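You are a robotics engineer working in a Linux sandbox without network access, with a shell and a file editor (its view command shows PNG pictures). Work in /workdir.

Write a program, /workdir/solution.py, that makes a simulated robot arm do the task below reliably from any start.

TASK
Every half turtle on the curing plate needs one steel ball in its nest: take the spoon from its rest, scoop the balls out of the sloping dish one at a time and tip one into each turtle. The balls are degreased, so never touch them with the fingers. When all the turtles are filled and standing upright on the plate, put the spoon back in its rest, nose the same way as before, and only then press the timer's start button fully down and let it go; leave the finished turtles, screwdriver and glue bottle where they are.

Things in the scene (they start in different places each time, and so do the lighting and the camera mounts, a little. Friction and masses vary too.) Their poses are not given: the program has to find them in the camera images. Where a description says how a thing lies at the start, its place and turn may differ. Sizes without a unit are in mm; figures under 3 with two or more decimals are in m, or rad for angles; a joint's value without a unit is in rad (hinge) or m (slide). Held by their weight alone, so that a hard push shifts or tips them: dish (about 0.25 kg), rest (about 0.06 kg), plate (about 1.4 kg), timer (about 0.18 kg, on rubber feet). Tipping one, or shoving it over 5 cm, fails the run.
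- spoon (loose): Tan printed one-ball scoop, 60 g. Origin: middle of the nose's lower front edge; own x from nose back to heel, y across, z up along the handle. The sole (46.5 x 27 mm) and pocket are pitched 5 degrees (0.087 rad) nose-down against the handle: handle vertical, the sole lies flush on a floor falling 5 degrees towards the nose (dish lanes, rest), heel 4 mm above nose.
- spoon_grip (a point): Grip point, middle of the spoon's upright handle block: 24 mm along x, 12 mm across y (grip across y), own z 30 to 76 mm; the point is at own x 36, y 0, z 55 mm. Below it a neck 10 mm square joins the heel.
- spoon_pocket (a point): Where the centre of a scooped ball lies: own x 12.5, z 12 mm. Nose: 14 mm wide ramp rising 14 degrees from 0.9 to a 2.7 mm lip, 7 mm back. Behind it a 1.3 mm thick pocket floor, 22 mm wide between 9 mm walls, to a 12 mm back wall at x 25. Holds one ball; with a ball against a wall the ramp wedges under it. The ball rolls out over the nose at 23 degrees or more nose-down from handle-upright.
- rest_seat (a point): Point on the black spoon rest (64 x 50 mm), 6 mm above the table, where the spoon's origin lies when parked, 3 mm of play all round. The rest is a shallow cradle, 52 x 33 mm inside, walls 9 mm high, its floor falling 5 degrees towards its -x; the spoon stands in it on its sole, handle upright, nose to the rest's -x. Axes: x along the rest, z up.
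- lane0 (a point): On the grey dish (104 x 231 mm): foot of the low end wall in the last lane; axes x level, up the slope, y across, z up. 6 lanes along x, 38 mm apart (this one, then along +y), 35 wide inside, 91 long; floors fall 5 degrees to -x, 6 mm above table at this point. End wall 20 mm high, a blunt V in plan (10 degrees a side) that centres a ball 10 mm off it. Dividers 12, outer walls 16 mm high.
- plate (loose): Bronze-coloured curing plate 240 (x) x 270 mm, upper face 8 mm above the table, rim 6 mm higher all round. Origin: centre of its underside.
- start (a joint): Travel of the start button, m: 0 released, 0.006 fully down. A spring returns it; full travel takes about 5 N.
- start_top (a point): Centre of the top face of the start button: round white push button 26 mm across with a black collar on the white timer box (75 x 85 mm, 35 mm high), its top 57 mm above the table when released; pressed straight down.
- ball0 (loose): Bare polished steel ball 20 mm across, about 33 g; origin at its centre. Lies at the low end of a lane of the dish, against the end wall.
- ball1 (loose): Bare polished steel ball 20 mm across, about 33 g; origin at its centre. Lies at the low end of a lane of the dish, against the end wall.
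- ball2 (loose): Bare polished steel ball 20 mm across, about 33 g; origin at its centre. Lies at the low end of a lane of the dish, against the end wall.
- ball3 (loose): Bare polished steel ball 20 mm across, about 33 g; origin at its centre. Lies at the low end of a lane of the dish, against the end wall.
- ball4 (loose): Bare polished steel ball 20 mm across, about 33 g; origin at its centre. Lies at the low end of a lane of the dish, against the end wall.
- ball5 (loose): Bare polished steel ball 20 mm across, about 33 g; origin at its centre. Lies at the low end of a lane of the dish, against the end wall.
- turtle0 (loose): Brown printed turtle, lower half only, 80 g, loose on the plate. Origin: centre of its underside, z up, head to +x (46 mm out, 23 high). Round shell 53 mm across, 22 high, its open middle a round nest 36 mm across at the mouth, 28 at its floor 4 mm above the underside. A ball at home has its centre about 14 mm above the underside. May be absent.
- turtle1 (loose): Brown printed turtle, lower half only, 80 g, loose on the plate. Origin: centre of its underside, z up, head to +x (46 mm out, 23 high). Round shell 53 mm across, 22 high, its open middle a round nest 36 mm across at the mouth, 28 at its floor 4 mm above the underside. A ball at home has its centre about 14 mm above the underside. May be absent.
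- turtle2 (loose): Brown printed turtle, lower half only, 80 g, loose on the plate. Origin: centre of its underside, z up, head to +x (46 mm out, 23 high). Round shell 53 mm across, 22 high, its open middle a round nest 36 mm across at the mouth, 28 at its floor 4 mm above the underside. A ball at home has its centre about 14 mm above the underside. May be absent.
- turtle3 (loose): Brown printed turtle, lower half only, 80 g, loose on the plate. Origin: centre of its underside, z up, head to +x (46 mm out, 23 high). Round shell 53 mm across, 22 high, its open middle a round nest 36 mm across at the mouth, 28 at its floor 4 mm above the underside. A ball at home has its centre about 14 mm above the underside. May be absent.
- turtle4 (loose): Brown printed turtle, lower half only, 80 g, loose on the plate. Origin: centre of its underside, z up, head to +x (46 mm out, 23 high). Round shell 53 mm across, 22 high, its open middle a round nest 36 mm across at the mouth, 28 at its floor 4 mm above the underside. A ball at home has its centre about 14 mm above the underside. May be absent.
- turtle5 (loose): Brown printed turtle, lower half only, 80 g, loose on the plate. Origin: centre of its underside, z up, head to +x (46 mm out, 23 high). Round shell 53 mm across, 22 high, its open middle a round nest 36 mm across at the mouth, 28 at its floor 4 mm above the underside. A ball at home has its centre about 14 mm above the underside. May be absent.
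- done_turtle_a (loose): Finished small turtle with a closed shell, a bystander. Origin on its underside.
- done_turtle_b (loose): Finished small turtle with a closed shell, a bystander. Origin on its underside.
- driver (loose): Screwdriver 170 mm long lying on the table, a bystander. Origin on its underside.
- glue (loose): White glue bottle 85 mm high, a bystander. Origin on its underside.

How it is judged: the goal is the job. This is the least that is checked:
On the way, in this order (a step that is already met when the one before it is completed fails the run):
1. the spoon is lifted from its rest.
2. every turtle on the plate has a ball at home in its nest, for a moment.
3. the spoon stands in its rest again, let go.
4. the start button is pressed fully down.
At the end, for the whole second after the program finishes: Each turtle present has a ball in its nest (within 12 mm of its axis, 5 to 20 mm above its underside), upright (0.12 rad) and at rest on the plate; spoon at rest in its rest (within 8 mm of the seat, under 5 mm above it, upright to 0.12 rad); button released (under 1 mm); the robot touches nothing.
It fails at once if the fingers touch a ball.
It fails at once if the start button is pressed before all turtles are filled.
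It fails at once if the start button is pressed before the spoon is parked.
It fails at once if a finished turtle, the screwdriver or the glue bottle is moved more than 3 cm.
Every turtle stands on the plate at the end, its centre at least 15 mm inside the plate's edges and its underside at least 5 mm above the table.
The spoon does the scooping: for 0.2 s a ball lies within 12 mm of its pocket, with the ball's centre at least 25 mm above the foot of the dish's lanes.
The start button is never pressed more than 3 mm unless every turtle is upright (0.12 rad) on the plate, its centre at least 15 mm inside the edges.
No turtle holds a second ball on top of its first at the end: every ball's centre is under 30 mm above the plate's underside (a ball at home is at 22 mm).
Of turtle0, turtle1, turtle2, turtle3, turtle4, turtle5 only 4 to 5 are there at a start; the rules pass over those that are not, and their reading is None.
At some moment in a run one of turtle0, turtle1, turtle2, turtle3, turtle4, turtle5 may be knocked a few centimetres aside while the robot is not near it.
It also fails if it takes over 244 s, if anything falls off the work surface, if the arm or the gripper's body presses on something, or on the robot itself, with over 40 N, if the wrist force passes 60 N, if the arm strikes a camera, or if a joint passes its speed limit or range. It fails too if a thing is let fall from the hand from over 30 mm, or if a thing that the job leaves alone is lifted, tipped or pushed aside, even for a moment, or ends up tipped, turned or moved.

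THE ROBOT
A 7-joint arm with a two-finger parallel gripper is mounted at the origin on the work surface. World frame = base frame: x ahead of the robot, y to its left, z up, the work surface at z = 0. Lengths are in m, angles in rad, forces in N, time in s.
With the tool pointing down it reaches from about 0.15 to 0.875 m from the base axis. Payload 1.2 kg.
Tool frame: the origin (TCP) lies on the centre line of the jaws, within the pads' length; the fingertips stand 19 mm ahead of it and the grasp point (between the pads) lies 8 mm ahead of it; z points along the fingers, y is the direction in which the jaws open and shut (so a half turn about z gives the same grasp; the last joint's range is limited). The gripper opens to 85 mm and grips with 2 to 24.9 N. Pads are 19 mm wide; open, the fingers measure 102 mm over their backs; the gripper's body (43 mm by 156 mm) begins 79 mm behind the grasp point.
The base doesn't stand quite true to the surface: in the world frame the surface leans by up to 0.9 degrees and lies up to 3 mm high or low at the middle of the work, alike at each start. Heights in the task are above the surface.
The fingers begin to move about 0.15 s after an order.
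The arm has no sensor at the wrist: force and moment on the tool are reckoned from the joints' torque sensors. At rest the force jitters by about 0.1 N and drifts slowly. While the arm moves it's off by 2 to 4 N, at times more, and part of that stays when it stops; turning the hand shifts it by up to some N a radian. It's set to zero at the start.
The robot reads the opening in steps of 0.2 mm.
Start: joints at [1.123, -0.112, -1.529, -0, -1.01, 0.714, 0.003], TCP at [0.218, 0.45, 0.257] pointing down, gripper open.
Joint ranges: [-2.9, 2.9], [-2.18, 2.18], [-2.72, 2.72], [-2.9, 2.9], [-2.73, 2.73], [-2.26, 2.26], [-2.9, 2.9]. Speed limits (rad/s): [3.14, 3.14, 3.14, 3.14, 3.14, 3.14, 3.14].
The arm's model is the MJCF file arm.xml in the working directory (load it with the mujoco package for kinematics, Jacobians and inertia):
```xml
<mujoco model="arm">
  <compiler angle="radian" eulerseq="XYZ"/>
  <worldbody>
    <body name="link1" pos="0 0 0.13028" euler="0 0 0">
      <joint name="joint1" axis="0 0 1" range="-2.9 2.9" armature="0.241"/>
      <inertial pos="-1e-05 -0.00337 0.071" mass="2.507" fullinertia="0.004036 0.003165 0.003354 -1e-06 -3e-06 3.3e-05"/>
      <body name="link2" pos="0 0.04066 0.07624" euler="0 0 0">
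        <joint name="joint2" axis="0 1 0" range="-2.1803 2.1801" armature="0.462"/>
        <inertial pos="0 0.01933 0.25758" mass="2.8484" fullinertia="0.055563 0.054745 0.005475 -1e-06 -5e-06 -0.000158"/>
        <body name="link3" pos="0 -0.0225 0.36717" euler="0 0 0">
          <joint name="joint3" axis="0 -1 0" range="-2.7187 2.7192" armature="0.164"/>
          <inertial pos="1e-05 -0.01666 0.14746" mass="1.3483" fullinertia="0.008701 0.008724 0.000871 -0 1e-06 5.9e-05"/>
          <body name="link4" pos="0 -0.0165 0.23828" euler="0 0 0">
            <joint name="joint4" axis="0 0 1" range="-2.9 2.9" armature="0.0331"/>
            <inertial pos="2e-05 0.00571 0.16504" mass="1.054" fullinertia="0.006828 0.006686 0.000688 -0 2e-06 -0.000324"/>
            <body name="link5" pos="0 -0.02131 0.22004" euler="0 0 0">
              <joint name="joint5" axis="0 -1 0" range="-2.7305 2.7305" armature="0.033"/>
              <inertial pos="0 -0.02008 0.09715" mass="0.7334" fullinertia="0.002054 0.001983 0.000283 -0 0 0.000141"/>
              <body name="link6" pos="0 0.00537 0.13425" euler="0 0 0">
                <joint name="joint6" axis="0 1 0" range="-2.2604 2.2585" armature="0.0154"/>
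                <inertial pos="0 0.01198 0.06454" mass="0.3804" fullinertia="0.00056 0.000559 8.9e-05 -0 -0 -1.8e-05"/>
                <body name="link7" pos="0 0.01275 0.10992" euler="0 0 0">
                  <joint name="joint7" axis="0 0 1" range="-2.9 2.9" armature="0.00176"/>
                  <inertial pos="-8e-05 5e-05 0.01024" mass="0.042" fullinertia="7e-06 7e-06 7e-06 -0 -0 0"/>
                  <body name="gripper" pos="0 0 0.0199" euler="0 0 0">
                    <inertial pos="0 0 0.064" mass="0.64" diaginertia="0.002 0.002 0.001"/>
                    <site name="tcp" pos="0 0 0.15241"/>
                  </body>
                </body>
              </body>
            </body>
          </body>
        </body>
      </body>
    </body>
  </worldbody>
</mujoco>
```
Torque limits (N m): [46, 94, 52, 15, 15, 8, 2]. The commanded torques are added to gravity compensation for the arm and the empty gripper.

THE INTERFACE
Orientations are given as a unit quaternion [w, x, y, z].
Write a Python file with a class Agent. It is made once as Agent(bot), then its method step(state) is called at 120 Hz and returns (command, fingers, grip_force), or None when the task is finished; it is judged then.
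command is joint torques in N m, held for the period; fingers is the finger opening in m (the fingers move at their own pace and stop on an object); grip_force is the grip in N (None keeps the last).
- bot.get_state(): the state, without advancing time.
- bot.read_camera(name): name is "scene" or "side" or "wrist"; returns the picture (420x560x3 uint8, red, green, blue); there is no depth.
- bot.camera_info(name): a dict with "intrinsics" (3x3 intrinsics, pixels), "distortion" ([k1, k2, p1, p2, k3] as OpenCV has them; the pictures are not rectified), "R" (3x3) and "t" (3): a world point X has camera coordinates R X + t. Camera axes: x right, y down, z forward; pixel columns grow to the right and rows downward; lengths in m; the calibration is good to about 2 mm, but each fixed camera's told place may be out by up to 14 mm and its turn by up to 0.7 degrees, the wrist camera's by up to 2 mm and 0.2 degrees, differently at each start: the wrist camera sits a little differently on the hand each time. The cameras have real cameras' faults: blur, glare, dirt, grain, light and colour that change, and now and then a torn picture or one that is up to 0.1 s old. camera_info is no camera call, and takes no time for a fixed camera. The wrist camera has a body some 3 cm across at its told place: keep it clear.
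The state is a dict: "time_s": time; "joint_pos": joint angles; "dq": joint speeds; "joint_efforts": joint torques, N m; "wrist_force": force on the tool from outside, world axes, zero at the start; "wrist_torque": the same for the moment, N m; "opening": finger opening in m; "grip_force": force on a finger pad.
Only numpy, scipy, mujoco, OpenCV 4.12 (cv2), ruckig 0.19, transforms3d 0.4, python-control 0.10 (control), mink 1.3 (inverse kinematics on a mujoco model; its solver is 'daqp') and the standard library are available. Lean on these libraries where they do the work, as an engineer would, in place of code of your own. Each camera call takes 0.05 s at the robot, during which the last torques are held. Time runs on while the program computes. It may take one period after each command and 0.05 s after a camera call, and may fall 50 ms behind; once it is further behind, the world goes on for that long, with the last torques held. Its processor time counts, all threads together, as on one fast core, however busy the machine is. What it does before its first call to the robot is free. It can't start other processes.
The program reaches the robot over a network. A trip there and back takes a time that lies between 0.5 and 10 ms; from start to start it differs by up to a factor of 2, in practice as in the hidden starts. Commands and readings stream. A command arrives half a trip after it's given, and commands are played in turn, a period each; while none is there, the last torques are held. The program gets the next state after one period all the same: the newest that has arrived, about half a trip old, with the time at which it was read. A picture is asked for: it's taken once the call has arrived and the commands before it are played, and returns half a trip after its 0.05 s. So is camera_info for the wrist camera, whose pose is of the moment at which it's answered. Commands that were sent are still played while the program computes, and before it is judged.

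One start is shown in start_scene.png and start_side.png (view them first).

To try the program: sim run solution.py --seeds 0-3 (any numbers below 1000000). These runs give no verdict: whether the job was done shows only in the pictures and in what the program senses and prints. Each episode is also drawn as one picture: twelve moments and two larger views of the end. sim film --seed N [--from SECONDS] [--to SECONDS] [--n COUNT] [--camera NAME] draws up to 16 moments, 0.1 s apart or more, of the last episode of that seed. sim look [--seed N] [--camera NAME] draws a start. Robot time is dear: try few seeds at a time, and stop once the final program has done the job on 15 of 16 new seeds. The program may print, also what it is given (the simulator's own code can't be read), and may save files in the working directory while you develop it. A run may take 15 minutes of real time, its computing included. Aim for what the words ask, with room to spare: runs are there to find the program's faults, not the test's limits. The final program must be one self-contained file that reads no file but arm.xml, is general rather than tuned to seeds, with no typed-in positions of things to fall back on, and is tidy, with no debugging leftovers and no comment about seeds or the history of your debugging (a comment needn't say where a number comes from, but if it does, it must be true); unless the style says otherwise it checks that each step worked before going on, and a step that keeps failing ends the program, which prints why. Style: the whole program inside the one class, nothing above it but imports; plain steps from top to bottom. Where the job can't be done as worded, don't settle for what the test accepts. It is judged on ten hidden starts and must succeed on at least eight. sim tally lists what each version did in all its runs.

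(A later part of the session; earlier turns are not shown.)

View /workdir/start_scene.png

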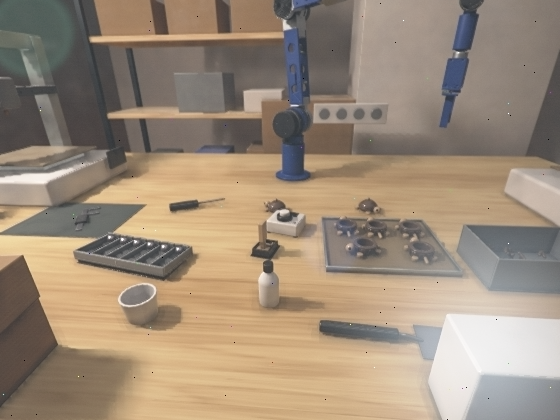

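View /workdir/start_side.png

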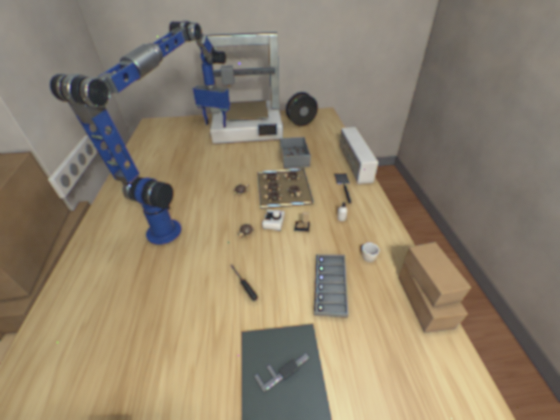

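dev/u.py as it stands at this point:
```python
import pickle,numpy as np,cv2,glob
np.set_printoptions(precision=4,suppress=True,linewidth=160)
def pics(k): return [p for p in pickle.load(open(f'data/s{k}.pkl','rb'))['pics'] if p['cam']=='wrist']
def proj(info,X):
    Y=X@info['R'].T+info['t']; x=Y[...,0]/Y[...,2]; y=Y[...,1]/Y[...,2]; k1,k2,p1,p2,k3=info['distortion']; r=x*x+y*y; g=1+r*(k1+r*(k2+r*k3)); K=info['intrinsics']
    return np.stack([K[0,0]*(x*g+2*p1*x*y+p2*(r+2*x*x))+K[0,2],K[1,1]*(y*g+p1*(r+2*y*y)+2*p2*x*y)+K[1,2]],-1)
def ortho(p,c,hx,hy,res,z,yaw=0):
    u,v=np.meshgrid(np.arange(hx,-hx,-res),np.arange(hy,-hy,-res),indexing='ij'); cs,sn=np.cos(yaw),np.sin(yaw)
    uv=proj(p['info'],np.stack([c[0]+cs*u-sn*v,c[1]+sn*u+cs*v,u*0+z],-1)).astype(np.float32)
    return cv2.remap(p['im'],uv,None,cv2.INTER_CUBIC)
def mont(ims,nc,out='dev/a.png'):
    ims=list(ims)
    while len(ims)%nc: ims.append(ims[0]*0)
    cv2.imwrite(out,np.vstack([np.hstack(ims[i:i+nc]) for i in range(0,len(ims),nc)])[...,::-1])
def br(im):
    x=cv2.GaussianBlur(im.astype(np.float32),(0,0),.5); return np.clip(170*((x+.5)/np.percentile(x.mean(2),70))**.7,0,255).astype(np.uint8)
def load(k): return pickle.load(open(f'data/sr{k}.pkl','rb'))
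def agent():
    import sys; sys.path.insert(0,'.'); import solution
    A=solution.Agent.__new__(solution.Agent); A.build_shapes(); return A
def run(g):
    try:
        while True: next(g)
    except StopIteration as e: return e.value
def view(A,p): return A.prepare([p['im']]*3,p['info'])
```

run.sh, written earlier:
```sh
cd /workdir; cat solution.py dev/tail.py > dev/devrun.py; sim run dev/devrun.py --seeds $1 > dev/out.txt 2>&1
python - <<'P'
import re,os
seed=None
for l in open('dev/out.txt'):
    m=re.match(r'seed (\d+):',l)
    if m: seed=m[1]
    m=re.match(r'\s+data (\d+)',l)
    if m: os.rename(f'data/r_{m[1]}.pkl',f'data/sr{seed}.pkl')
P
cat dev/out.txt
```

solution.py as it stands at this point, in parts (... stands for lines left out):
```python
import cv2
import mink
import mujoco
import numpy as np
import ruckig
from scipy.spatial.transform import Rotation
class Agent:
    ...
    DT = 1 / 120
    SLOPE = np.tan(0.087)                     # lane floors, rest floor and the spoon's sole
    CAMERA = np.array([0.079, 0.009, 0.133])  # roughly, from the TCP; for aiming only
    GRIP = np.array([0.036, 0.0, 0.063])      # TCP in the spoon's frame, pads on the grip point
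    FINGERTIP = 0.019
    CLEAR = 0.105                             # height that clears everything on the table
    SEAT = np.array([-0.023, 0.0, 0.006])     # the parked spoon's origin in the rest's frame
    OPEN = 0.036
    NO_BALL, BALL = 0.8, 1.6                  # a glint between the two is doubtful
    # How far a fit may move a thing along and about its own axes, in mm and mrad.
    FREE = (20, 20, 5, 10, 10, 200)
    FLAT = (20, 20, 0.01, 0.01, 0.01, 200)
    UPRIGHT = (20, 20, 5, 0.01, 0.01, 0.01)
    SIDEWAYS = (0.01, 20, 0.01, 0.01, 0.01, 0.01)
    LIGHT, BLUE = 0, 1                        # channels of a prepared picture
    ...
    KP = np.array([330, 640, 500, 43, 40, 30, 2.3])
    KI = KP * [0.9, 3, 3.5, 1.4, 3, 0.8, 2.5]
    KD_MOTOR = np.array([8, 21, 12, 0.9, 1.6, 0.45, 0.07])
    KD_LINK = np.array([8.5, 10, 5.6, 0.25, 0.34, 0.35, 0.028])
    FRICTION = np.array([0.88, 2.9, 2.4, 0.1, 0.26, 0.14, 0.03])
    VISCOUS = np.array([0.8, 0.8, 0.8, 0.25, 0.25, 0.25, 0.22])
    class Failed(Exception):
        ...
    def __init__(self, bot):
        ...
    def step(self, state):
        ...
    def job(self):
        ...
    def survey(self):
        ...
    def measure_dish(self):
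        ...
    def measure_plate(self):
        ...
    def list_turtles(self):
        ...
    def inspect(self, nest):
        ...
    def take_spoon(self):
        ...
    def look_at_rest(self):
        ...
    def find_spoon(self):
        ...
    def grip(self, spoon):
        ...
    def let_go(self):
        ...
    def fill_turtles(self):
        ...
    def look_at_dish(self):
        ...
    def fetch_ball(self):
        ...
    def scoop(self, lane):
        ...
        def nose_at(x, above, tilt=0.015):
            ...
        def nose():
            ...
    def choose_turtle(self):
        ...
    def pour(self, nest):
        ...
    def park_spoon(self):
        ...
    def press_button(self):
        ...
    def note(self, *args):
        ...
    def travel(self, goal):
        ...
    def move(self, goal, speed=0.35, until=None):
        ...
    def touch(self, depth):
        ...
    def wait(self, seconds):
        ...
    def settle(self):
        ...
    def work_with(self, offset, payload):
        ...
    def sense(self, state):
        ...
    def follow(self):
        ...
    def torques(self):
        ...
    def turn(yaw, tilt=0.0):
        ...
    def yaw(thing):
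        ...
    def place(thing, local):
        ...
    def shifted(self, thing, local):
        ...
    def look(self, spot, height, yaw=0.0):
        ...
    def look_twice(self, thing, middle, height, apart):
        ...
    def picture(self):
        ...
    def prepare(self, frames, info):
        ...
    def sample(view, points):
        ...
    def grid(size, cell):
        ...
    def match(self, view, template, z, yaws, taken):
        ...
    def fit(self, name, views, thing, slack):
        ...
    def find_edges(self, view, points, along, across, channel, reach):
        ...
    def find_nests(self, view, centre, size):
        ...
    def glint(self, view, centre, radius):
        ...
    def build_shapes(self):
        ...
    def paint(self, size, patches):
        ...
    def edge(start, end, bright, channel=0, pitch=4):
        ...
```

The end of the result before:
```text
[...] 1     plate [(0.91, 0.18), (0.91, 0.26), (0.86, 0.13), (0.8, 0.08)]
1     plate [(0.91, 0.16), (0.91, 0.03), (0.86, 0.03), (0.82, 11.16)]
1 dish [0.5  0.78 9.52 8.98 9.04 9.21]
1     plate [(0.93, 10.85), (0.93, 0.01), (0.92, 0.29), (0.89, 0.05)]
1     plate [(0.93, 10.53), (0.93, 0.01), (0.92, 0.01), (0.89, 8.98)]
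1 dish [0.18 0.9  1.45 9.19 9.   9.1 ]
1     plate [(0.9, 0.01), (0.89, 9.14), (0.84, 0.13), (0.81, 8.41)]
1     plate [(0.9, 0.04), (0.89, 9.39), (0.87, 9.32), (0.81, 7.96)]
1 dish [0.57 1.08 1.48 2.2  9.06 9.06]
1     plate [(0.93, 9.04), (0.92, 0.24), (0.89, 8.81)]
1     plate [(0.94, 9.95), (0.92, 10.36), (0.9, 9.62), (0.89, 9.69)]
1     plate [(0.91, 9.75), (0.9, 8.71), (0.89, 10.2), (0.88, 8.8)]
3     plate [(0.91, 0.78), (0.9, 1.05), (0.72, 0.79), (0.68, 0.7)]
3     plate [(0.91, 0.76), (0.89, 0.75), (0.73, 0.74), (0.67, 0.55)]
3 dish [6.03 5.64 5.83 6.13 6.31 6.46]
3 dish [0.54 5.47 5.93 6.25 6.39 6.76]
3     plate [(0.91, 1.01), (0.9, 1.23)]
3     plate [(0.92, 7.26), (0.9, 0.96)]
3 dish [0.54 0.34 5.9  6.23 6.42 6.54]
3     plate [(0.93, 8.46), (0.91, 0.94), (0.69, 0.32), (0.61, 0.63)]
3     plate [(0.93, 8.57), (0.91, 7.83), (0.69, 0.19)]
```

```bash
cd /workdir; sed -i 's/NO_BALL, BALL = 0.8, 1.6 /NO_BALL, BALL = 2.0, 3.6 /' solution.py; bash dev/run.sh 2,6,7 2>&1 | cut -c1-150
```

```text
seed 2: ran (168.65 s)
  peaks (forces smoothed over 0.04 s; joint_speed as a share of its limit): {'wrist_N': 13.56, 'joint_speed': 0.31}
  printed:
    8.6 plate 0.6489 [0.6206 0.2089 0.014 ] -0.1309
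    10.2 dish 0.8536 [ 0.6167 -0.2216  0.02  ] 0.0524
    10.7 timer 0.7715 [0.4351 0.0157 0.045 ] 0.2094
    11.3 rest 0.8381 [0.5875 0.0233 0.01  ] 0.0
    15.6 fit dish 0.8898 [ 0.5787 -0.319   0.0051] 0.0429 [ 1.7985 -0.6624 -0.5572  2.1014 -3.1548 -9.4922]
    20.0 fit plate 0.5443 [0.6216 0.2084 0.0004] -0.1343 [ 0.9263 -0.571   0.373   1.1293 -1.8549 -3.4228]
    21.4 nest 0.8706 [0.6677 0.1173 0.0304] 0.2324
    21.4 nest 0.8576 [0.5594 0.137  0.0302] 0.3019
    21.4 nest 0.856 [0.5654 0.2189 0.0303] 0.2944
    21.4 nest 0.8507 [0.5876 0.2936 0.0304] 0.2764
    21.4 nest 0.8476 [0.6707 0.2138 0.0305] 0.222
    23.3 fit rest 0.8542 [ 0.5871  0.0238 -0.0003] -0.0435 [ -0.3986   0.4865  -0.      -0.      -0.     -43.5155]
    23.3 fit spoon 0.9485 [0.5636 0.0249 0.0057] -0.0373 [-0.4298  0.2334  0.      0.     -0.      6.2293]
    28.1 fit handle 0.9821 [0.5642 0.0248 0.0251] -0.0369 [ 0.0084  0.228  -0.0002  0.      0.      0.    ]
    28.1 offset [-0.0356  0.0002 -0.0631]
    31.4 fit dish 0.8475 [ 0.5786 -0.3193  0.0051] 0.0436 [-0.139  -0.3005 -0.0011 -0.0025 -0.0016  0.7858]
    31.4 lanes [4.859 5.237 5.019 4.792 5.619 5.333]
    35.1 floor -0.0003 [0.0293 0.0002 0.0022]
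    37.4 slid [ 0.001   0.0013 -0.0004] [-0.0027 -0.0015  0.0003]
    42.0 fit dish 0.8644 [ 0.5778 -0.319   0.0051] 0.0358 [-0.1055  0.0057 -0.0003  0.0248  0.0163 -7.8314]
    42.0 lanes [0.386 5.215 5.029 4.884 5.481 5.256]
    42.0 nudge 0.0009 0.0011
    44.2 inspect 0.88 [0.6676 0.1163 0.0304] 0.3165
    52.7 inspect 0.8826 [0.6666 0.1165 0.0304] 5.1391
    57.2 floor -0.0003 [0.0293 0.0006 0.0022]
    59.2 slid [ 0.001   0.0002 -0.0003] [ 0.002  -0.0002  0.0007]
    63.8 fit dish 0.8708 [ 0.5775 -0.3188  0.0051] 0.0357 [-0.256   0.1508 -0.0005  0.0003  0.0002 -0.0865]
    63.8 lanes [0.39  0.486 5.066 4.881 5.476 5.154]
    63.8 nudge 0.0003 0.0011
    66.1 inspect 0.8551 [0.5592 0.136  0.0302] 0.3082
    74.4 inspect 0.8737 [0.5592 0.136  0.0302] 5.5317
    78.9 floor -0.0003 [0.0289 0.0005 0.0022]
    81.2 slid [ 0.001   0.0011 -0.0004] [-0.0021 -0.0012  0.0004]
    85.9 fit dish 0.8517 [ 0.5775 -0.3189  0.0051] 0.035 [ 0.0635 -0.1197 -0.0001  0.0023  0.0015 -0.7204]
    85.9 lanes [0.382 0.525 0.485 4.882 5.451 5.265]
    85.9 nudge -0.0 0.0011
    88.4 inspect 0.8528 [0.5661 0.2168 0.0303] 0.2163
    96.7 inspect 0.8623 [0.5661 0.2168 0.0303] 5.361
    101.2 floor -0.0003 [0.0286 0.0005 0.0022]
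    103.4 slid [ 0.0011  0.0011 -0.0004] [ 0.     -0.0011  0.0006]
    108.1 fit dish 0.8305 [ 0.5774 -0.3188  0.0051] 0.0353 [-0.0979  0.142  -0.     -0.001  -0.0007  0.3161]
    108.1 lanes [0.396 0.518 0.492 0.545 5.461 5.268]
    108.1 nudge 0.0001 0.0011
    111.2 inspect 0.8711 [0.5873 0.2916 0.0304] 0.2287
    119.8 inspect 0.8752 [0.5873 0.2916 0.0304] 5.2987
    124.4 floor -0.0003 [0.0289 0.0005 0.0022]
    126.6 slid [ 0.001   0.0001 -0.0003] [-0.001  -0.0001  0.0004]
    131.7 fit dish 0.839 [ 0.5774 -0.3189  0.0051] 0.0365 [-0.1726 -0.0511 -0.0007 -0.0038 -0.0025  1.2134]
    131.7 lanes [0.368 0.506 0.467 0.54  0.457 5.233]
    131.7 nudge 0.0002 0.0011
    134.1 inspect 0.2717 [0.6646 0.2287 0.0305] 0.6467
    136.0 nest 0.8809 [0.5654 0.2189 0.0303] 5.2959
    136.0 nest 0.8801 [0.5875 0.2926 0.0304] 4.8338
    136.0 nest 0.8754 [0.5584 0.1371 0.0302] 4.4947
    136.0 nest 0.871 [0.6667 0.1174 0.0304] 5.1981
    136.0 nest 0.8479 [0.6421 0.2489 0.0305] 0.2205
    137.9 inspect 0.8643 [0.6419 0.2469 0.0305] 0.3731
    145.7 inspect 0.8882 [0.6419 0.2469 0.0305] 5.2942
    147.5 nest 0.8777 [0.5584 0.1371 0.0302] 4.6068
    147.5 nest 0.8763 [0.642  0.2479 0.0305] 5.2849
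    147.5 nest 0.875 [0.5875 0.2926 0.0304] 5.1886
    147.5 nest 0.8701 [0.6667 0.1174 0.0304] 5.4439
    147.5 nest 0.8701 [0.5653 0.2179 0.0303] 5.2802
    150.0 fit rest 0.8681 [ 0.5873  0.0239 -0.0003] -0.0413 [ 0.204   0.1024  0.     -0.     -0.      2.1968]
    154.8 seat [-0.0002 -0.      0.0001]
    158.4 fit rest 0.7639 [ 0.587   0.0239 -0.0003] -0.0431 [-0.2529  0.0291 -0.      0.     -0.     -1.7695]
    158.5 fit spoon 0.9072 [0.5637 0.0245 0.0057] -0.0448 [-0.316  -0.4138  0.     -0.     -0.     -1.694 ]
    161.6 fit button 0.7396 [0.4301 0.0153 0.0524] 0.2094 [-5.0221 -0.4278 -4.5624 -0.     -0.     -0.    ]
    166.2 press [ 0.0001 -0.0001 -0.0027] 13.7889
    Done: 5 turtles filled, spoon parked, timer started.
    data 1799216800919785774
seed 6: ran (167.88 s)
  peaks (forces smoothed over 0.04 s; joint_speed as a share of its limit): {'wrist_N': 13.85, 'joint_speed': 0.3}
  printed:
    8.6 plate 0.5833 [0.5111 0.1668 0.014 ] -0.0524
    10.2 dish 0.7317 [ 0.5476 -0.3267  0.02  ] -0.2618
    10.7 timer 0.799 [ 0.5154 -0.1123  0.045 ] -0.4189
    11.3 rest 0.8355 [ 0.5741 -0.0353  0.01  ] -0.2793
    15.9 fit dish 0.8814 [ 0.4833 -0.4083  0.0051] -0.2352 [ 0.5293  0.4133 -0.0774  6.     -5.2924 26.5706]
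    20.4 fit plate 0.5352 [0.5105 0.1668 0.0007] -0.0505 [-0.6285 -0.0264  0.7361  3.3399 -2.2067  1.8587]
    21.7 nest 0.8827 [0.5502 0.0816 0.0305] 0.4715
    21.7 nest 0.8807 [0.5653 0.241  0.0311] 0.401
    21.7 nest 0.8714 [0.5606 0.1682 0.0309] 0.475
    21.7 nest 0.8365 [0.4671 0.1799 0.0307] 0.5108
    21.7 nest 0.781 [0.4599 0.2363 0.0309] 0.2287
    24.2 fit rest 0.8542 [ 0.5731 -0.0345 -0.0001] -0.2927 [ -1.0435   0.7454   0.      -0.      -0.     -13.4014]
    24.3 fit spoon 0.9278 [ 0.5504 -0.0279  0.0059] -0.2952 [-0.6377 -0.0253  0.      0.     -0.     -2.5806]
    28.9 fit handle 0.875 [ 0.5506 -0.0284  0.0251] -0.2943 [-0.0355 -0.1171  0.0001  0.     -0.      0.    ]
    28.9 offset [-0.0359 -0.0001 -0.0631]
    31.8 fit dish 0.8199 [ 0.4833 -0.4081  0.0051] -0.2352 [ 0.0297  0.164   0.0011 -0.0002 -0.0002  0.0316]
    31.8 lanes [5.21  5.172 5.06  4.989 4.158 4.713]
    35.6 floor -0.001 [0.0294 0.0003 0.0016]
    37.6 slid [ 0.001 -0.    -0.001] [ 0.0003 -0.0001  0.0005]
    42.1 fit dish 0.8242 [ 0.4834 -0.4082  0.0051] -0.2348 [ 0.0999 -0.0722  0.0001 -0.0024 -0.0028  0.4526]
    42.1 lanes [0.277 5.099 5.083 4.891 3.924 4.975]
    42.1 nudge -0.0002 0.001
    44.5 inspect 0.8732 [0.5502 0.0816 0.0305] 0.3938
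    52.5 inspect 0.8803 [0.5502 0.0816 0.0305] 4.1253
    57.3 floor -0.0011 [0.03   0.0005 0.0015]
    59.3 slid [ 0.001   0.0001 -0.0011] [ 0.0001 -0.0001  0.0005]
    63.6 fit dish 0.7585 [ 0.4835 -0.4082  0.0051] -0.2357 [ 0.0964 -0.0431  0.0002  0.0049  0.0058 -0.9516]
    63.6 lanes [0.333 0.298 5.194 5.104 3.804 5.038]
    63.6 nudge -0.0 0.001
    66.4 inspect 0.8676 [0.5662 0.24   0.0311] 0.4579
    74.9 inspect 0.8873 [0.5652 0.24   0.0311] 4.2565
    79.9 floor -0.0012 [ 0.0297 -0.0002  0.0014]
    82.1 slid [ 0.001   0.0007 -0.0012] [-0.0018 -0.0003  0.0004]
    86.5 fit dish 0.8199 [ 0.4833 -0.4082  0.0051] -0.2349 [-0.1957  0.0909 -0.0005 -0.0042 -0.0049  0.8048]
    86.5 lanes [0.279 0.383 0.245 5.138 3.86  5.063]
    86.5 nudge 0.0002 0.001
    89.0 inspect 0.8705 [0.5616 0.1671 0.0308] 0.4604
    97.2 inspect 0.8825 [0.5606 0.1672 0.0308] 3.9181
    102.0 floor -0.0013 [ 0.0299 -0.0002  0.0013]
    104.4 slid [ 0.0009 -0.0002 -0.0013] [-0.0037  0.0011  0.0001]
    109.3 fit dish 0.7945 [ 0.4828 -0.4082  0.0051] -0.2326 [-0.6773  0.1499 -0.0026 -0.0119 -0.014   2.2945]
    109.3 lanes [0.308 0.415 0.196 0.218 3.759 4.85 ]
    109.3 nudge 0.0007 0.001
    111.8 inspect 0.8542 [0.468  0.1788 0.0307] 0.5379
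    119.6 inspect 0.8838 [0.468  0.1788 0.0307] 4.804
    124.4 floor -0.0014 [0.03   0.0001 0.0012]
    126.6 slid [ 0.0009 -0.0002 -0.0014] [-0.0019  0.0006  0.0003]
    131.5 fit dish 0.7818 [ 0.4828 -0.4085  0.0051] -0.2275 [-0.469  -0.023  -0.0026 -0.0265 -0.031   5.0865]
    131.5 lanes [0.329 0.385 0.265 0.349 0.144 4.899]
    131.5 nudge 0.0007 0.001
    134.2 inspect 0.8841 [0.4609 0.2353 0.0309] 0.4615
    142.0 inspect 0.8956 [0.4599 0.2353 0.0309] 4.9001
    143.8 nest 0.9039 [0.5492 0.0816 0.0305] 4.2434
    143.8 nest 0.8924 [0.5653 0.241  0.0311] 4.7658
    143.8 nest 0.887 [0.5606 0.1672 0.0308] 4.7398
    143.8 nest 0.8647 [0.4671 0.1799 0.0307] 4.7542
    143.8 nest 0.7997 [0.4599 0.2363 0.0309] 3.2559
    145.5 inspect 0.8947 [0.4599 0.2353 0.0309] 4.7893
    148.2 fit rest 0.7917 [ 0.5733 -0.0346 -0.0001] -0.2927 [ 0.241  -0.0355  0.     -0.     -0.     -0.0631]
    152.9 seat [-0.0003 -0.0001  0.0002]
    156.6 fit rest 0.8125 [ 0.5731 -0.0345 -0.0001] -0.2914 [-0.1867  0.0391  0.     -0.     -0.      1.3125]
    156.7 fit spoon 0.9485 [ 0.5508 -0.0279  0.0059] -0.2942 [-0.2469  0.018   0.      0.     -0.     -2.7618]
    160.4 fit button 0.7708 [ 0.5134 -0.1141  0.0543] -0.4189 [-1.9287 -1.7474 -2.676  -0.      0.     -0.    ]
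    165.4 press [-0.     -0.0004 -0.0042] 13.6126
    Done: 5 turtles filled, spoon parked, timer started.
    data 1799216800880690330
seed 7: ran (151.57 s)
  peaks (forces smoothed over 0.04 s; joint_speed as a share of its limit): {'wrist_N': 12.6, 'joint_speed': 0.34}
  printed:
    8.6 plate 0.6878 [ 0.487  -0.2808  0.014 ] 0.1047
    10.2 dish 0.8067 [0.4639 0.1987 0.02  ] 0.2094
    10.7 timer 0.8527 [ 0.682  -0.0297  0.045 ] 0.2094
    11.3 rest 0.8167 [ 0.5217 -0.024   0.01  ] -0.1396
    15.3 fit dish 0.8919 [0.4419 0.0976 0.0057] 0.2175 [ 0.4961  1.0915  0.0074  2.2569 -2.4522  8.0655]
    20.2 fit plate 0.5286 [ 0.4862 -0.2806 -0.0019] 0.0995 [-0.7782  0.1231 -1.9441  2.4976 -1.442  -5.2652]
    21.8 nest 0.8917 [ 0.4425 -0.2861  0.028 ] 0.5269
    21.8 nest 0.8877 [ 0.5425 -0.3515  0.028 ] 0.463
    21.8 nest 0.8818 [ 0.537  -0.2163  0.0283] 0.4983
    21.8 nest 0.8818 [ 0.4487 -0.3689  0.0278] 0.5648
    21.8 nest 0.3092 [ 0.3917 -0.27    0.0279] 0.1957
    23.7 fit rest 0.7847 [ 0.5231 -0.0238 -0.0011] -0.1476 [ 1.4267  0.1806  0.      0.     -0.     -7.9278]
    23.8 fit spoon 0.9278 [ 0.5001 -0.0205  0.0049] -0.142 [-0.2308  0.0211  0.     -0.     -0.      5.5747]
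    28.5 fit handle 0.9643 [ 0.5005 -0.0195  0.0244] -0.1407 [ 0.1436  1.0142 -0.0004  0.     -0.      0.    ]
    28.5 offset [-0.0358  0.001  -0.0631]
    31.5 fit dish 0.8623 [0.4418 0.0976 0.0057] 0.2172 [-0.095   0.0316 -0.0002  0.0008  0.0007 -0.3086]
    31.5 lanes [5.483 5.712 5.415 5.588 5.632 5.145]
    35.3 floor -0.001 [ 0.0297 -0.0004  0.0016]
    37.5 slid [ 0.001  -0.0004 -0.0006] [-0.0028 -0.0002 -0.0002]
    42.2 fit dish 0.8199 [0.441  0.0977 0.0057] 0.2108 [-0.1863 -0.0577 -0.0006  0.0157  0.0146 -6.4285]
    42.2 lanes [0.336 5.668 5.386 5.522 5.624 5.216]
    42.2 nudge 0.0008 0.001
    45.1 inspect 0.3864 [ 0.4336 -0.298   0.0279] 0.5493
    47.1 nest 0.8917 [ 0.4125 -0.3081  0.0279] 0.4096
    47.1 nest 0.8866 [ 0.4487 -0.3689  0.0278] 0.6243
    47.1 nest 0.8834 [ 0.537  -0.2163  0.0283] 0.4426
    47.1 nest 0.8834 [ 0.5425 -0.3515  0.028 ] 0.3995
    47.1 nest 0.264 [ 0.4852 -0.2406  0.0282] -0.0585
    49.4 inspect 0.8958 [ 0.4134 -0.3071  0.0279] 0.5324
    57.6 inspect 0.8998 [ 0.4133 -0.3061  0.0279] 5.9162
    62.4 floor -0.0011 [ 0.0298 -0.0006  0.0015]
    64.7 slid [ 0.0009 -0.0003 -0.0006] [-0.0032 -0.0003 -0.0002]
    69.5 fit dish 0.8178 [0.4399 0.0977 0.0057] 0.2062 [-0.5838 -0.1994 -0.0019  0.0112  0.0104 -4.5775]
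    69.5 lanes [0.386 0.346 5.337 5.478 5.595 5.178]
    69.5 nudge 0.0009 0.0011
    72.8 inspect 0.8834 [ 0.4496 -0.3678  0.0278] 0.6109
    81.0 inspect 0.8927 [ 0.4495 -0.3668  0.0278] 5.824
    86.1 floor -0.0011 [0.0298 0.     0.0015]
    88.4 slid [ 0.001  -0.0005 -0.0007] [-0.0038 -0.0003 -0.0003]
    92.9 fit dish 0.8453 [0.4386 0.0976 0.0057] 0.2023 [-0.8741 -0.1431 -0.0025  0.0095  0.0088 -3.8974]
    92.9 lanes [0.401 0.393 0.221 5.538 5.591 5.283]
    92.9 nudge 0.001 0.0012
    95.4 inspect 0.892 [ 0.5371 -0.2173  0.0283] 0.3718
    103.7 inspect 0.8846 [ 0.536  -0.2164  0.0283] 6.3614
    108.5 floor -0.0012 [ 0.0299 -0.0004  0.0015]
    110.8 slid [ 0.0012 -0.0004 -0.0007] [-0.0039 -0.0004 -0.0003]
    115.3 fit dish 0.8517 [0.438  0.0975 0.0057] 0.2046 [-0.9171 -0.0514 -0.0024 -0.0057 -0.0053  2.3332]
    115.3 lanes [0.367 0.4   0.213 0.232 5.489 5.198]
    115.3 nudge 0.001 0.0014
    118.4 inspect 0.8933 [ 0.5434 -0.3504  0.028 ] 0.4524
    126.9 inspect 0.9006 [ 0.5433 -0.3494  0.028 ] 5.6009
    129.2 nest 0.9038 [ 0.5424 -0.3505  0.028 ] 4.7458
    129.2 nest 0.902 [ 0.536  -0.2164  0.0283] 5.9322
    129.2 nest 0.8915 [ 0.4124 -0.3072  0.0279] 4.7722
    129.2 nest 0.8855 [ 0.4486 -0.3679  0.0278] 5.5348
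    129.2 nest 0.2431 [ 0.4841 -0.2397  0.0282] 0.1442
    131.9 fit rest 0.9236 [ 0.5232 -0.0237 -0.0011] -0.1433 [ 0.0699  0.1187  0.     -0.     -0.      4.2544]
    136.6 seat [-0.0001  0.0001  0.    ]
    140.3 fit rest 0.875 [ 0.523  -0.0238 -0.0011] -0.145 [-0.2464 -0.0489  0.      0.     -0.     -1.7372]
    140.4 fit spoon 0.8866 [ 0.4997 -0.0202  0.0049] -0.1435 [-0.4487  0.3016  0.     -0.     -0.      1.525 ]
    144.3 fit button 0.7083 [ 0.682  -0.0307  0.0545] 0.2094 [-0.0374 -1.0078 -2.4624 -0.      0.     -0.    ]
    149.1 press [-0.0007 -0.0005 -0.0025] 13.0568
    Done: 4 turtles filled, spoon parked, timer started.
    data 1799216801350372801
seed 2 drawn, picture: /workdir/pics/film_17_2.png
seed 6 drawn, picture: /workdir/pics/film_17_6.png
seed 7 drawn, picture: /workdir/pics/film_17_7.png
3 run
```

View /workdir/pics/film_17_2.png

```bash
cd /workdir; sim film --seed 2 --from 46.5 --to 51 --n 9 --camera scene; sim film --seed 2 --from 47.5 --to 51 --n 12
```

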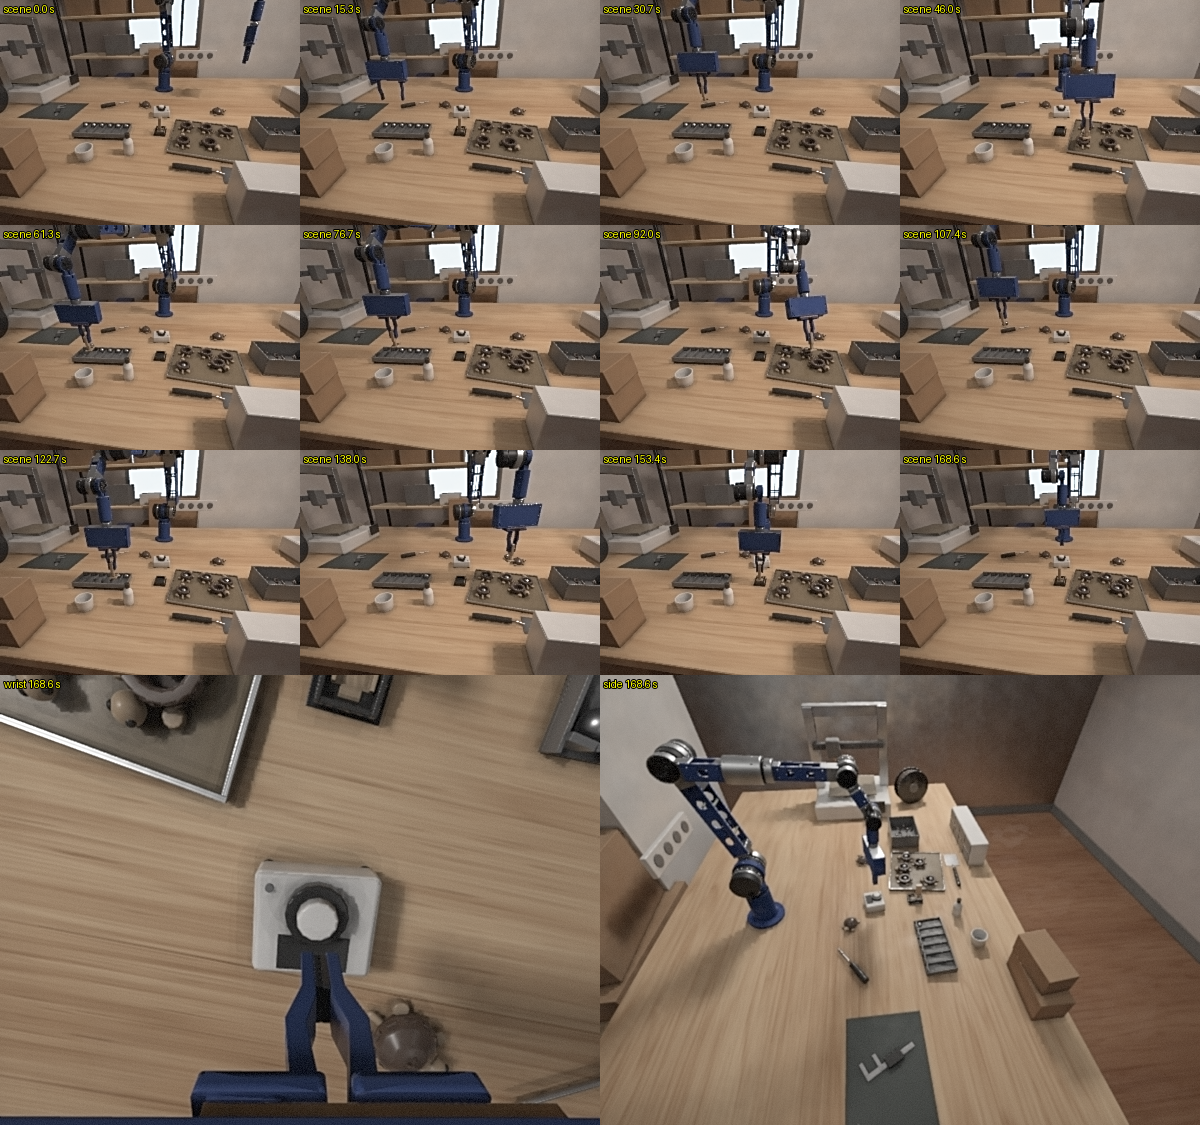

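```text
picture: /workdir/pics/part_1_2.png
picture: /workdir/pics/part_2_2.png
```

```bash
cd /workdir; export PYTHONPATH=dev:$PYTHONPATH; cat > dev/t7.py <<'E'
from u import *; import sys, matplotlib.pyplot as plt
f,a=plt.subplots(4,3,figsize=(20,12),squeeze=False)
for j,s in enumerate(sys.argv[1:]):
    D=load(s); L=D['log']; idx=np.where((L[1:,5]>.25)&(L[:-1,5]<=.25))[0]
    for i in idx:
        X=L[i-100:i+260]; y=X[100,4]; R=np.array([[np.cos(y),-np.sin(y),0],[np.sin(y),np.cos(y),0],[0,0,1]]); e=(X[:,6:9]-X[:,1:4])@R*1e3
        for k in range(3): a[k,j].plot(e[:,k])
        a[3,j].plot(X[:,5])
for x in a.ravel(): x.grid()
plt.tight_layout(); plt.savefig('dev/b.png',dpi=80)
E
python dev/t7.py 2 6 7; sim film --seed 2 --from 47.8 --to 50 --n 12 --camera wrist
```

View /workdir/dev/b.png

View /workdir/pics/part_3_2.png

```text
picture: /workdir/pics/part_3_2.png
```

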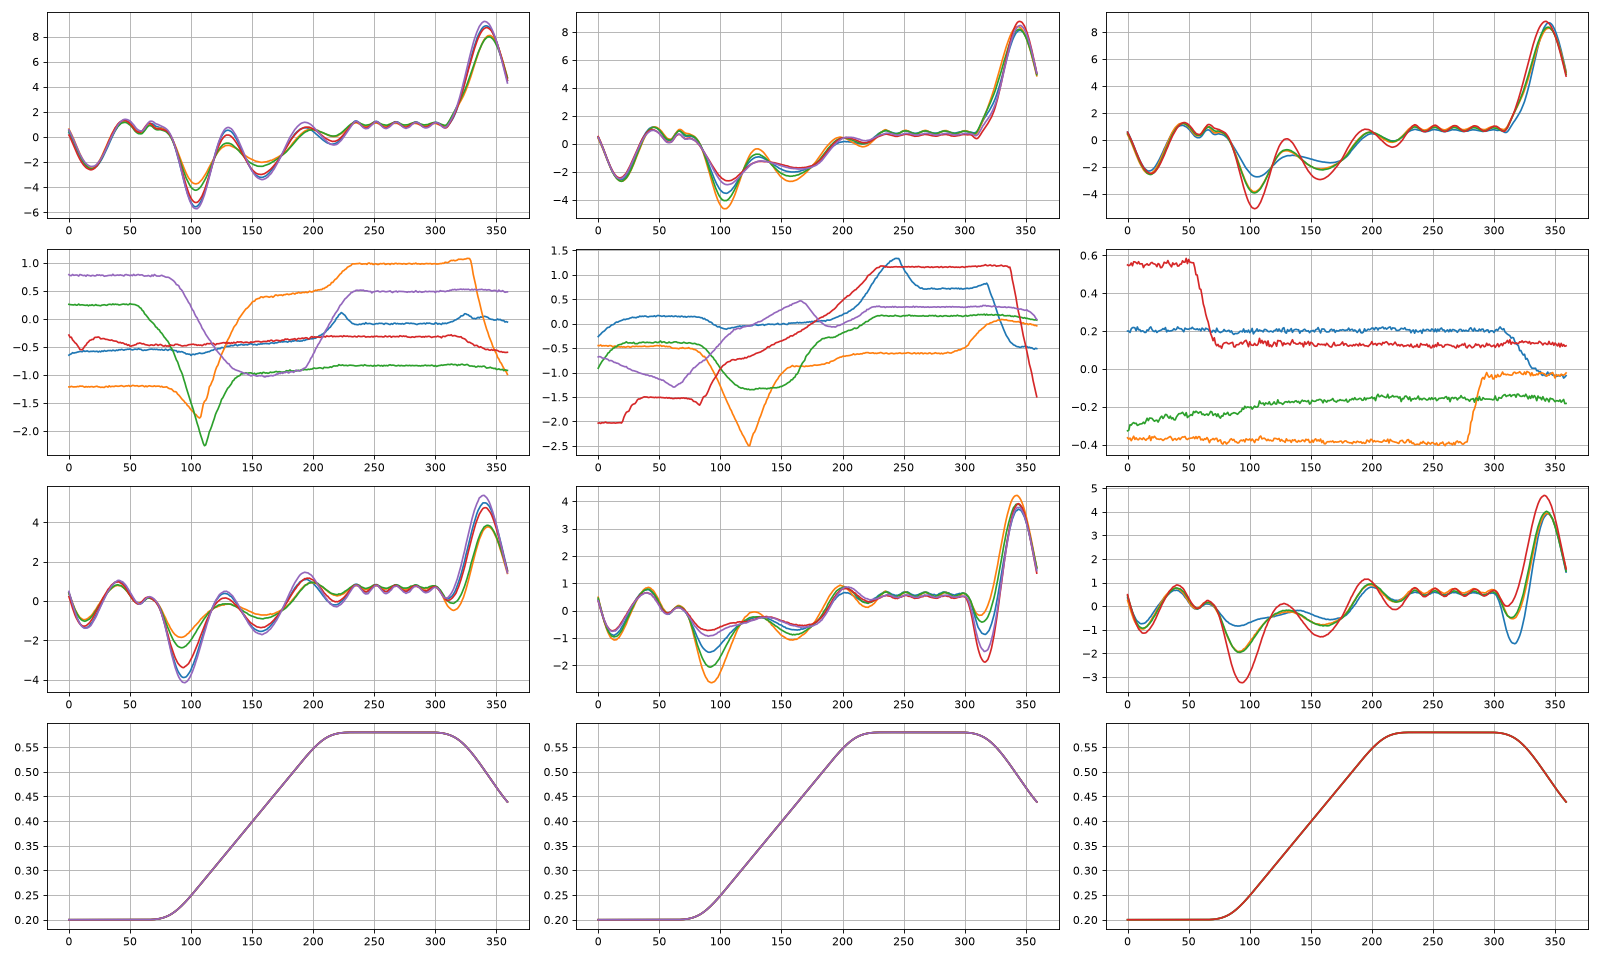

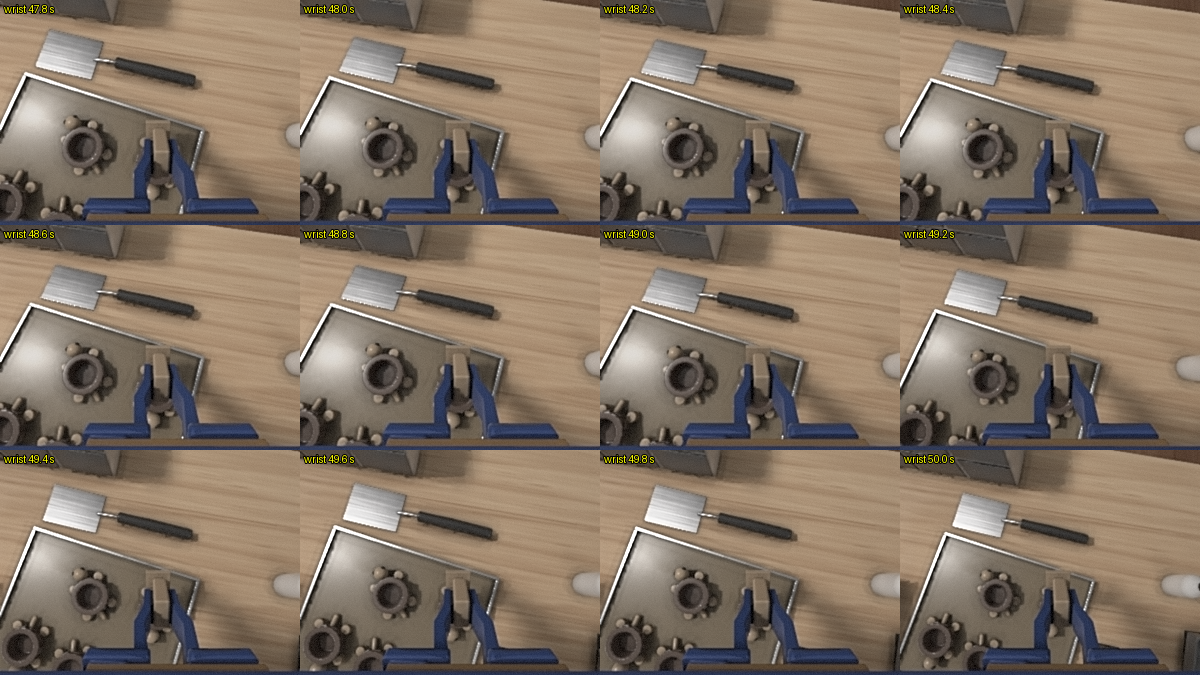

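```bash
cd /workdir; export PYTHONPATH=dev:$PYTHONPATH; cat > dev/t8.py <<'E'
from u import *; import mujoco
from scipy.signal import savgol_filter as sg
m=mujoco.MjModel.from_xml_path('arm.xml'); d=mujoco.MjData(m)
for s in (2,6,7,1):
    L=load(s)['log'].astype(float); tau=sg(L[:,13:20],25,2,axis=0); q=L[:,27:34]; v=sg(q,25,3,1,1/120,axis=0); a=sg(q,25,3,2,1/120,axis=0)
    ok=np.convolve(np.diff(L[:,0],prepend=0)>.01,np.ones(31),'same')==0; idx=np.where(ok)[0][::3]; G=[];T=[];PL=[]
    for i in idx:
        d.qpos[:]=q[i]; d.qvel[:]=0; d.qacc[:]=0; mujoco.mj_inverse(m,d); g=d.qfrc_inverse.copy(); d.qvel[:]=v[i]; d.qacc[:]=a[i]; mujoco.mj_inverse(m,d); G.append(g); T.append(d.qfrc_inverse-g)
    G=np.array(G); T=np.array(T); print(s)
    for j in range(7):
        V=v[idx,j]; k=abs(V)>.02
        A=np.c_[np.sign(V),np.sign(V)*abs(G[:,j]),V,T[:,j],np.ones(len(V)),G[:,j]][k]; y=tau[idx,j][k]
        if k.sum()<50: continue
        c=np.linalg.lstsq(A,y,rcond=None)[0]; print('  ',j+1,c.round(3),np.std(y-A@c).round(3),G[k,j].min().round(2),G[k,j].max().round(2))
E
python dev/t8.py
```

```text
2
   1 [ 0.622  0.     1.466  1.144 -0.047  0.   ] 0.339 0.0 0.0
   2 [ 2.275  0.064  2.115  1.181 -0.494 -0.016] 0.454 -26.74 -5.25
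   3 [ 8.411 -0.359  0.721  1.19  -9.607  0.635] 0.32 14.78 16.22
   4 [-0.305  1.504  0.824  1.499 -0.132 -0.29 ] 0.135 -0.42 -0.24
   5 [ 0.233  0.08   0.63   1.168 -0.116  0.113] 0.055 0.87 2.18
   6 [0.138 0.136 0.752 1.216 0.01  0.136] 0.075 -0.83 0.15
   7 [   0.032  167.921    0.181    2.843   -0.001 -319.875] 0.01 -0.0 0.0
6
   1 [ 0.58  -0.     1.518  1.16  -0.058  0.   ] 0.371 0.0 0.0
   2 [ 2.094  0.073  2.064  1.179 -0.477 -0.014] 0.399 -25.41 -5.22
   3 [ 7.878 -0.327  0.742  1.184 -9.421  0.63 ] 0.3 14.81 16.15
   4 [-0.491  2.258 -0.071  1.381 -0.167 -0.427] 0.122 -0.39 -0.25
   5 [ 0.234  0.083  0.596  1.194 -0.128  0.133] 0.056 0.98 2.12
   6 [0.133 0.142 0.779 1.225 0.01  0.163] 0.077 -0.83 0.15
   7 [   0.032  432.13     0.183    2.656   -0.001 -111.205] 0.009 -0.0 0.0
7
   1 [ 0.668 -0.     1.341  1.168 -0.039  0.   ] 0.307 0.0 0.0
   2 [ 1.841  0.097  1.606  1.161 -0.321 -0.004] 0.282 -24.44 -6.12
   3 [ 3.552 -0.055  1.055  1.178 -3.105  0.223] 0.254 14.61 16.17
   4 [ 1.025 -3.375 -0.282  1.238  0.181  0.748] 0.119 -0.3 -0.2
   5 [ 0.228  0.081  0.664  1.176 -0.089  0.106] 0.046 0.76 2.14
   6 [0.139 0.129 0.779 1.225 0.008 0.151] 0.078 -0.83 0.15
   7 [  0.031 661.602   0.182   2.6    -0.    298.708] 0.01 -0.0 0.0
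1
   1 [ 0.692  0.     1.313  1.148 -0.037  0.   ] 0.302 0.0 0.0
   2 [ 2.031  0.081  1.768  1.17  -0.383 -0.009] 0.348 -22.35 -8.29
   3 [ 7.171 -0.287  0.966  1.194 -7.426  0.501] 0.26 14.77 16.14
   4 [-0.341  1.868 -1.63   1.242 -0.44  -1.552] 0.132 -0.37 -0.26
   5 [ 0.226  0.085  0.648  1.161 -0.115  0.12 ] 0.048 0.87 2.11
   6 [0.139 0.129 0.781 1.233 0.009 0.148] 0.079 -0.83 0.16
   7 [   0.031  596.296    0.183    2.55    -0.    -547.908] 0.011 -0.0 0.0
```

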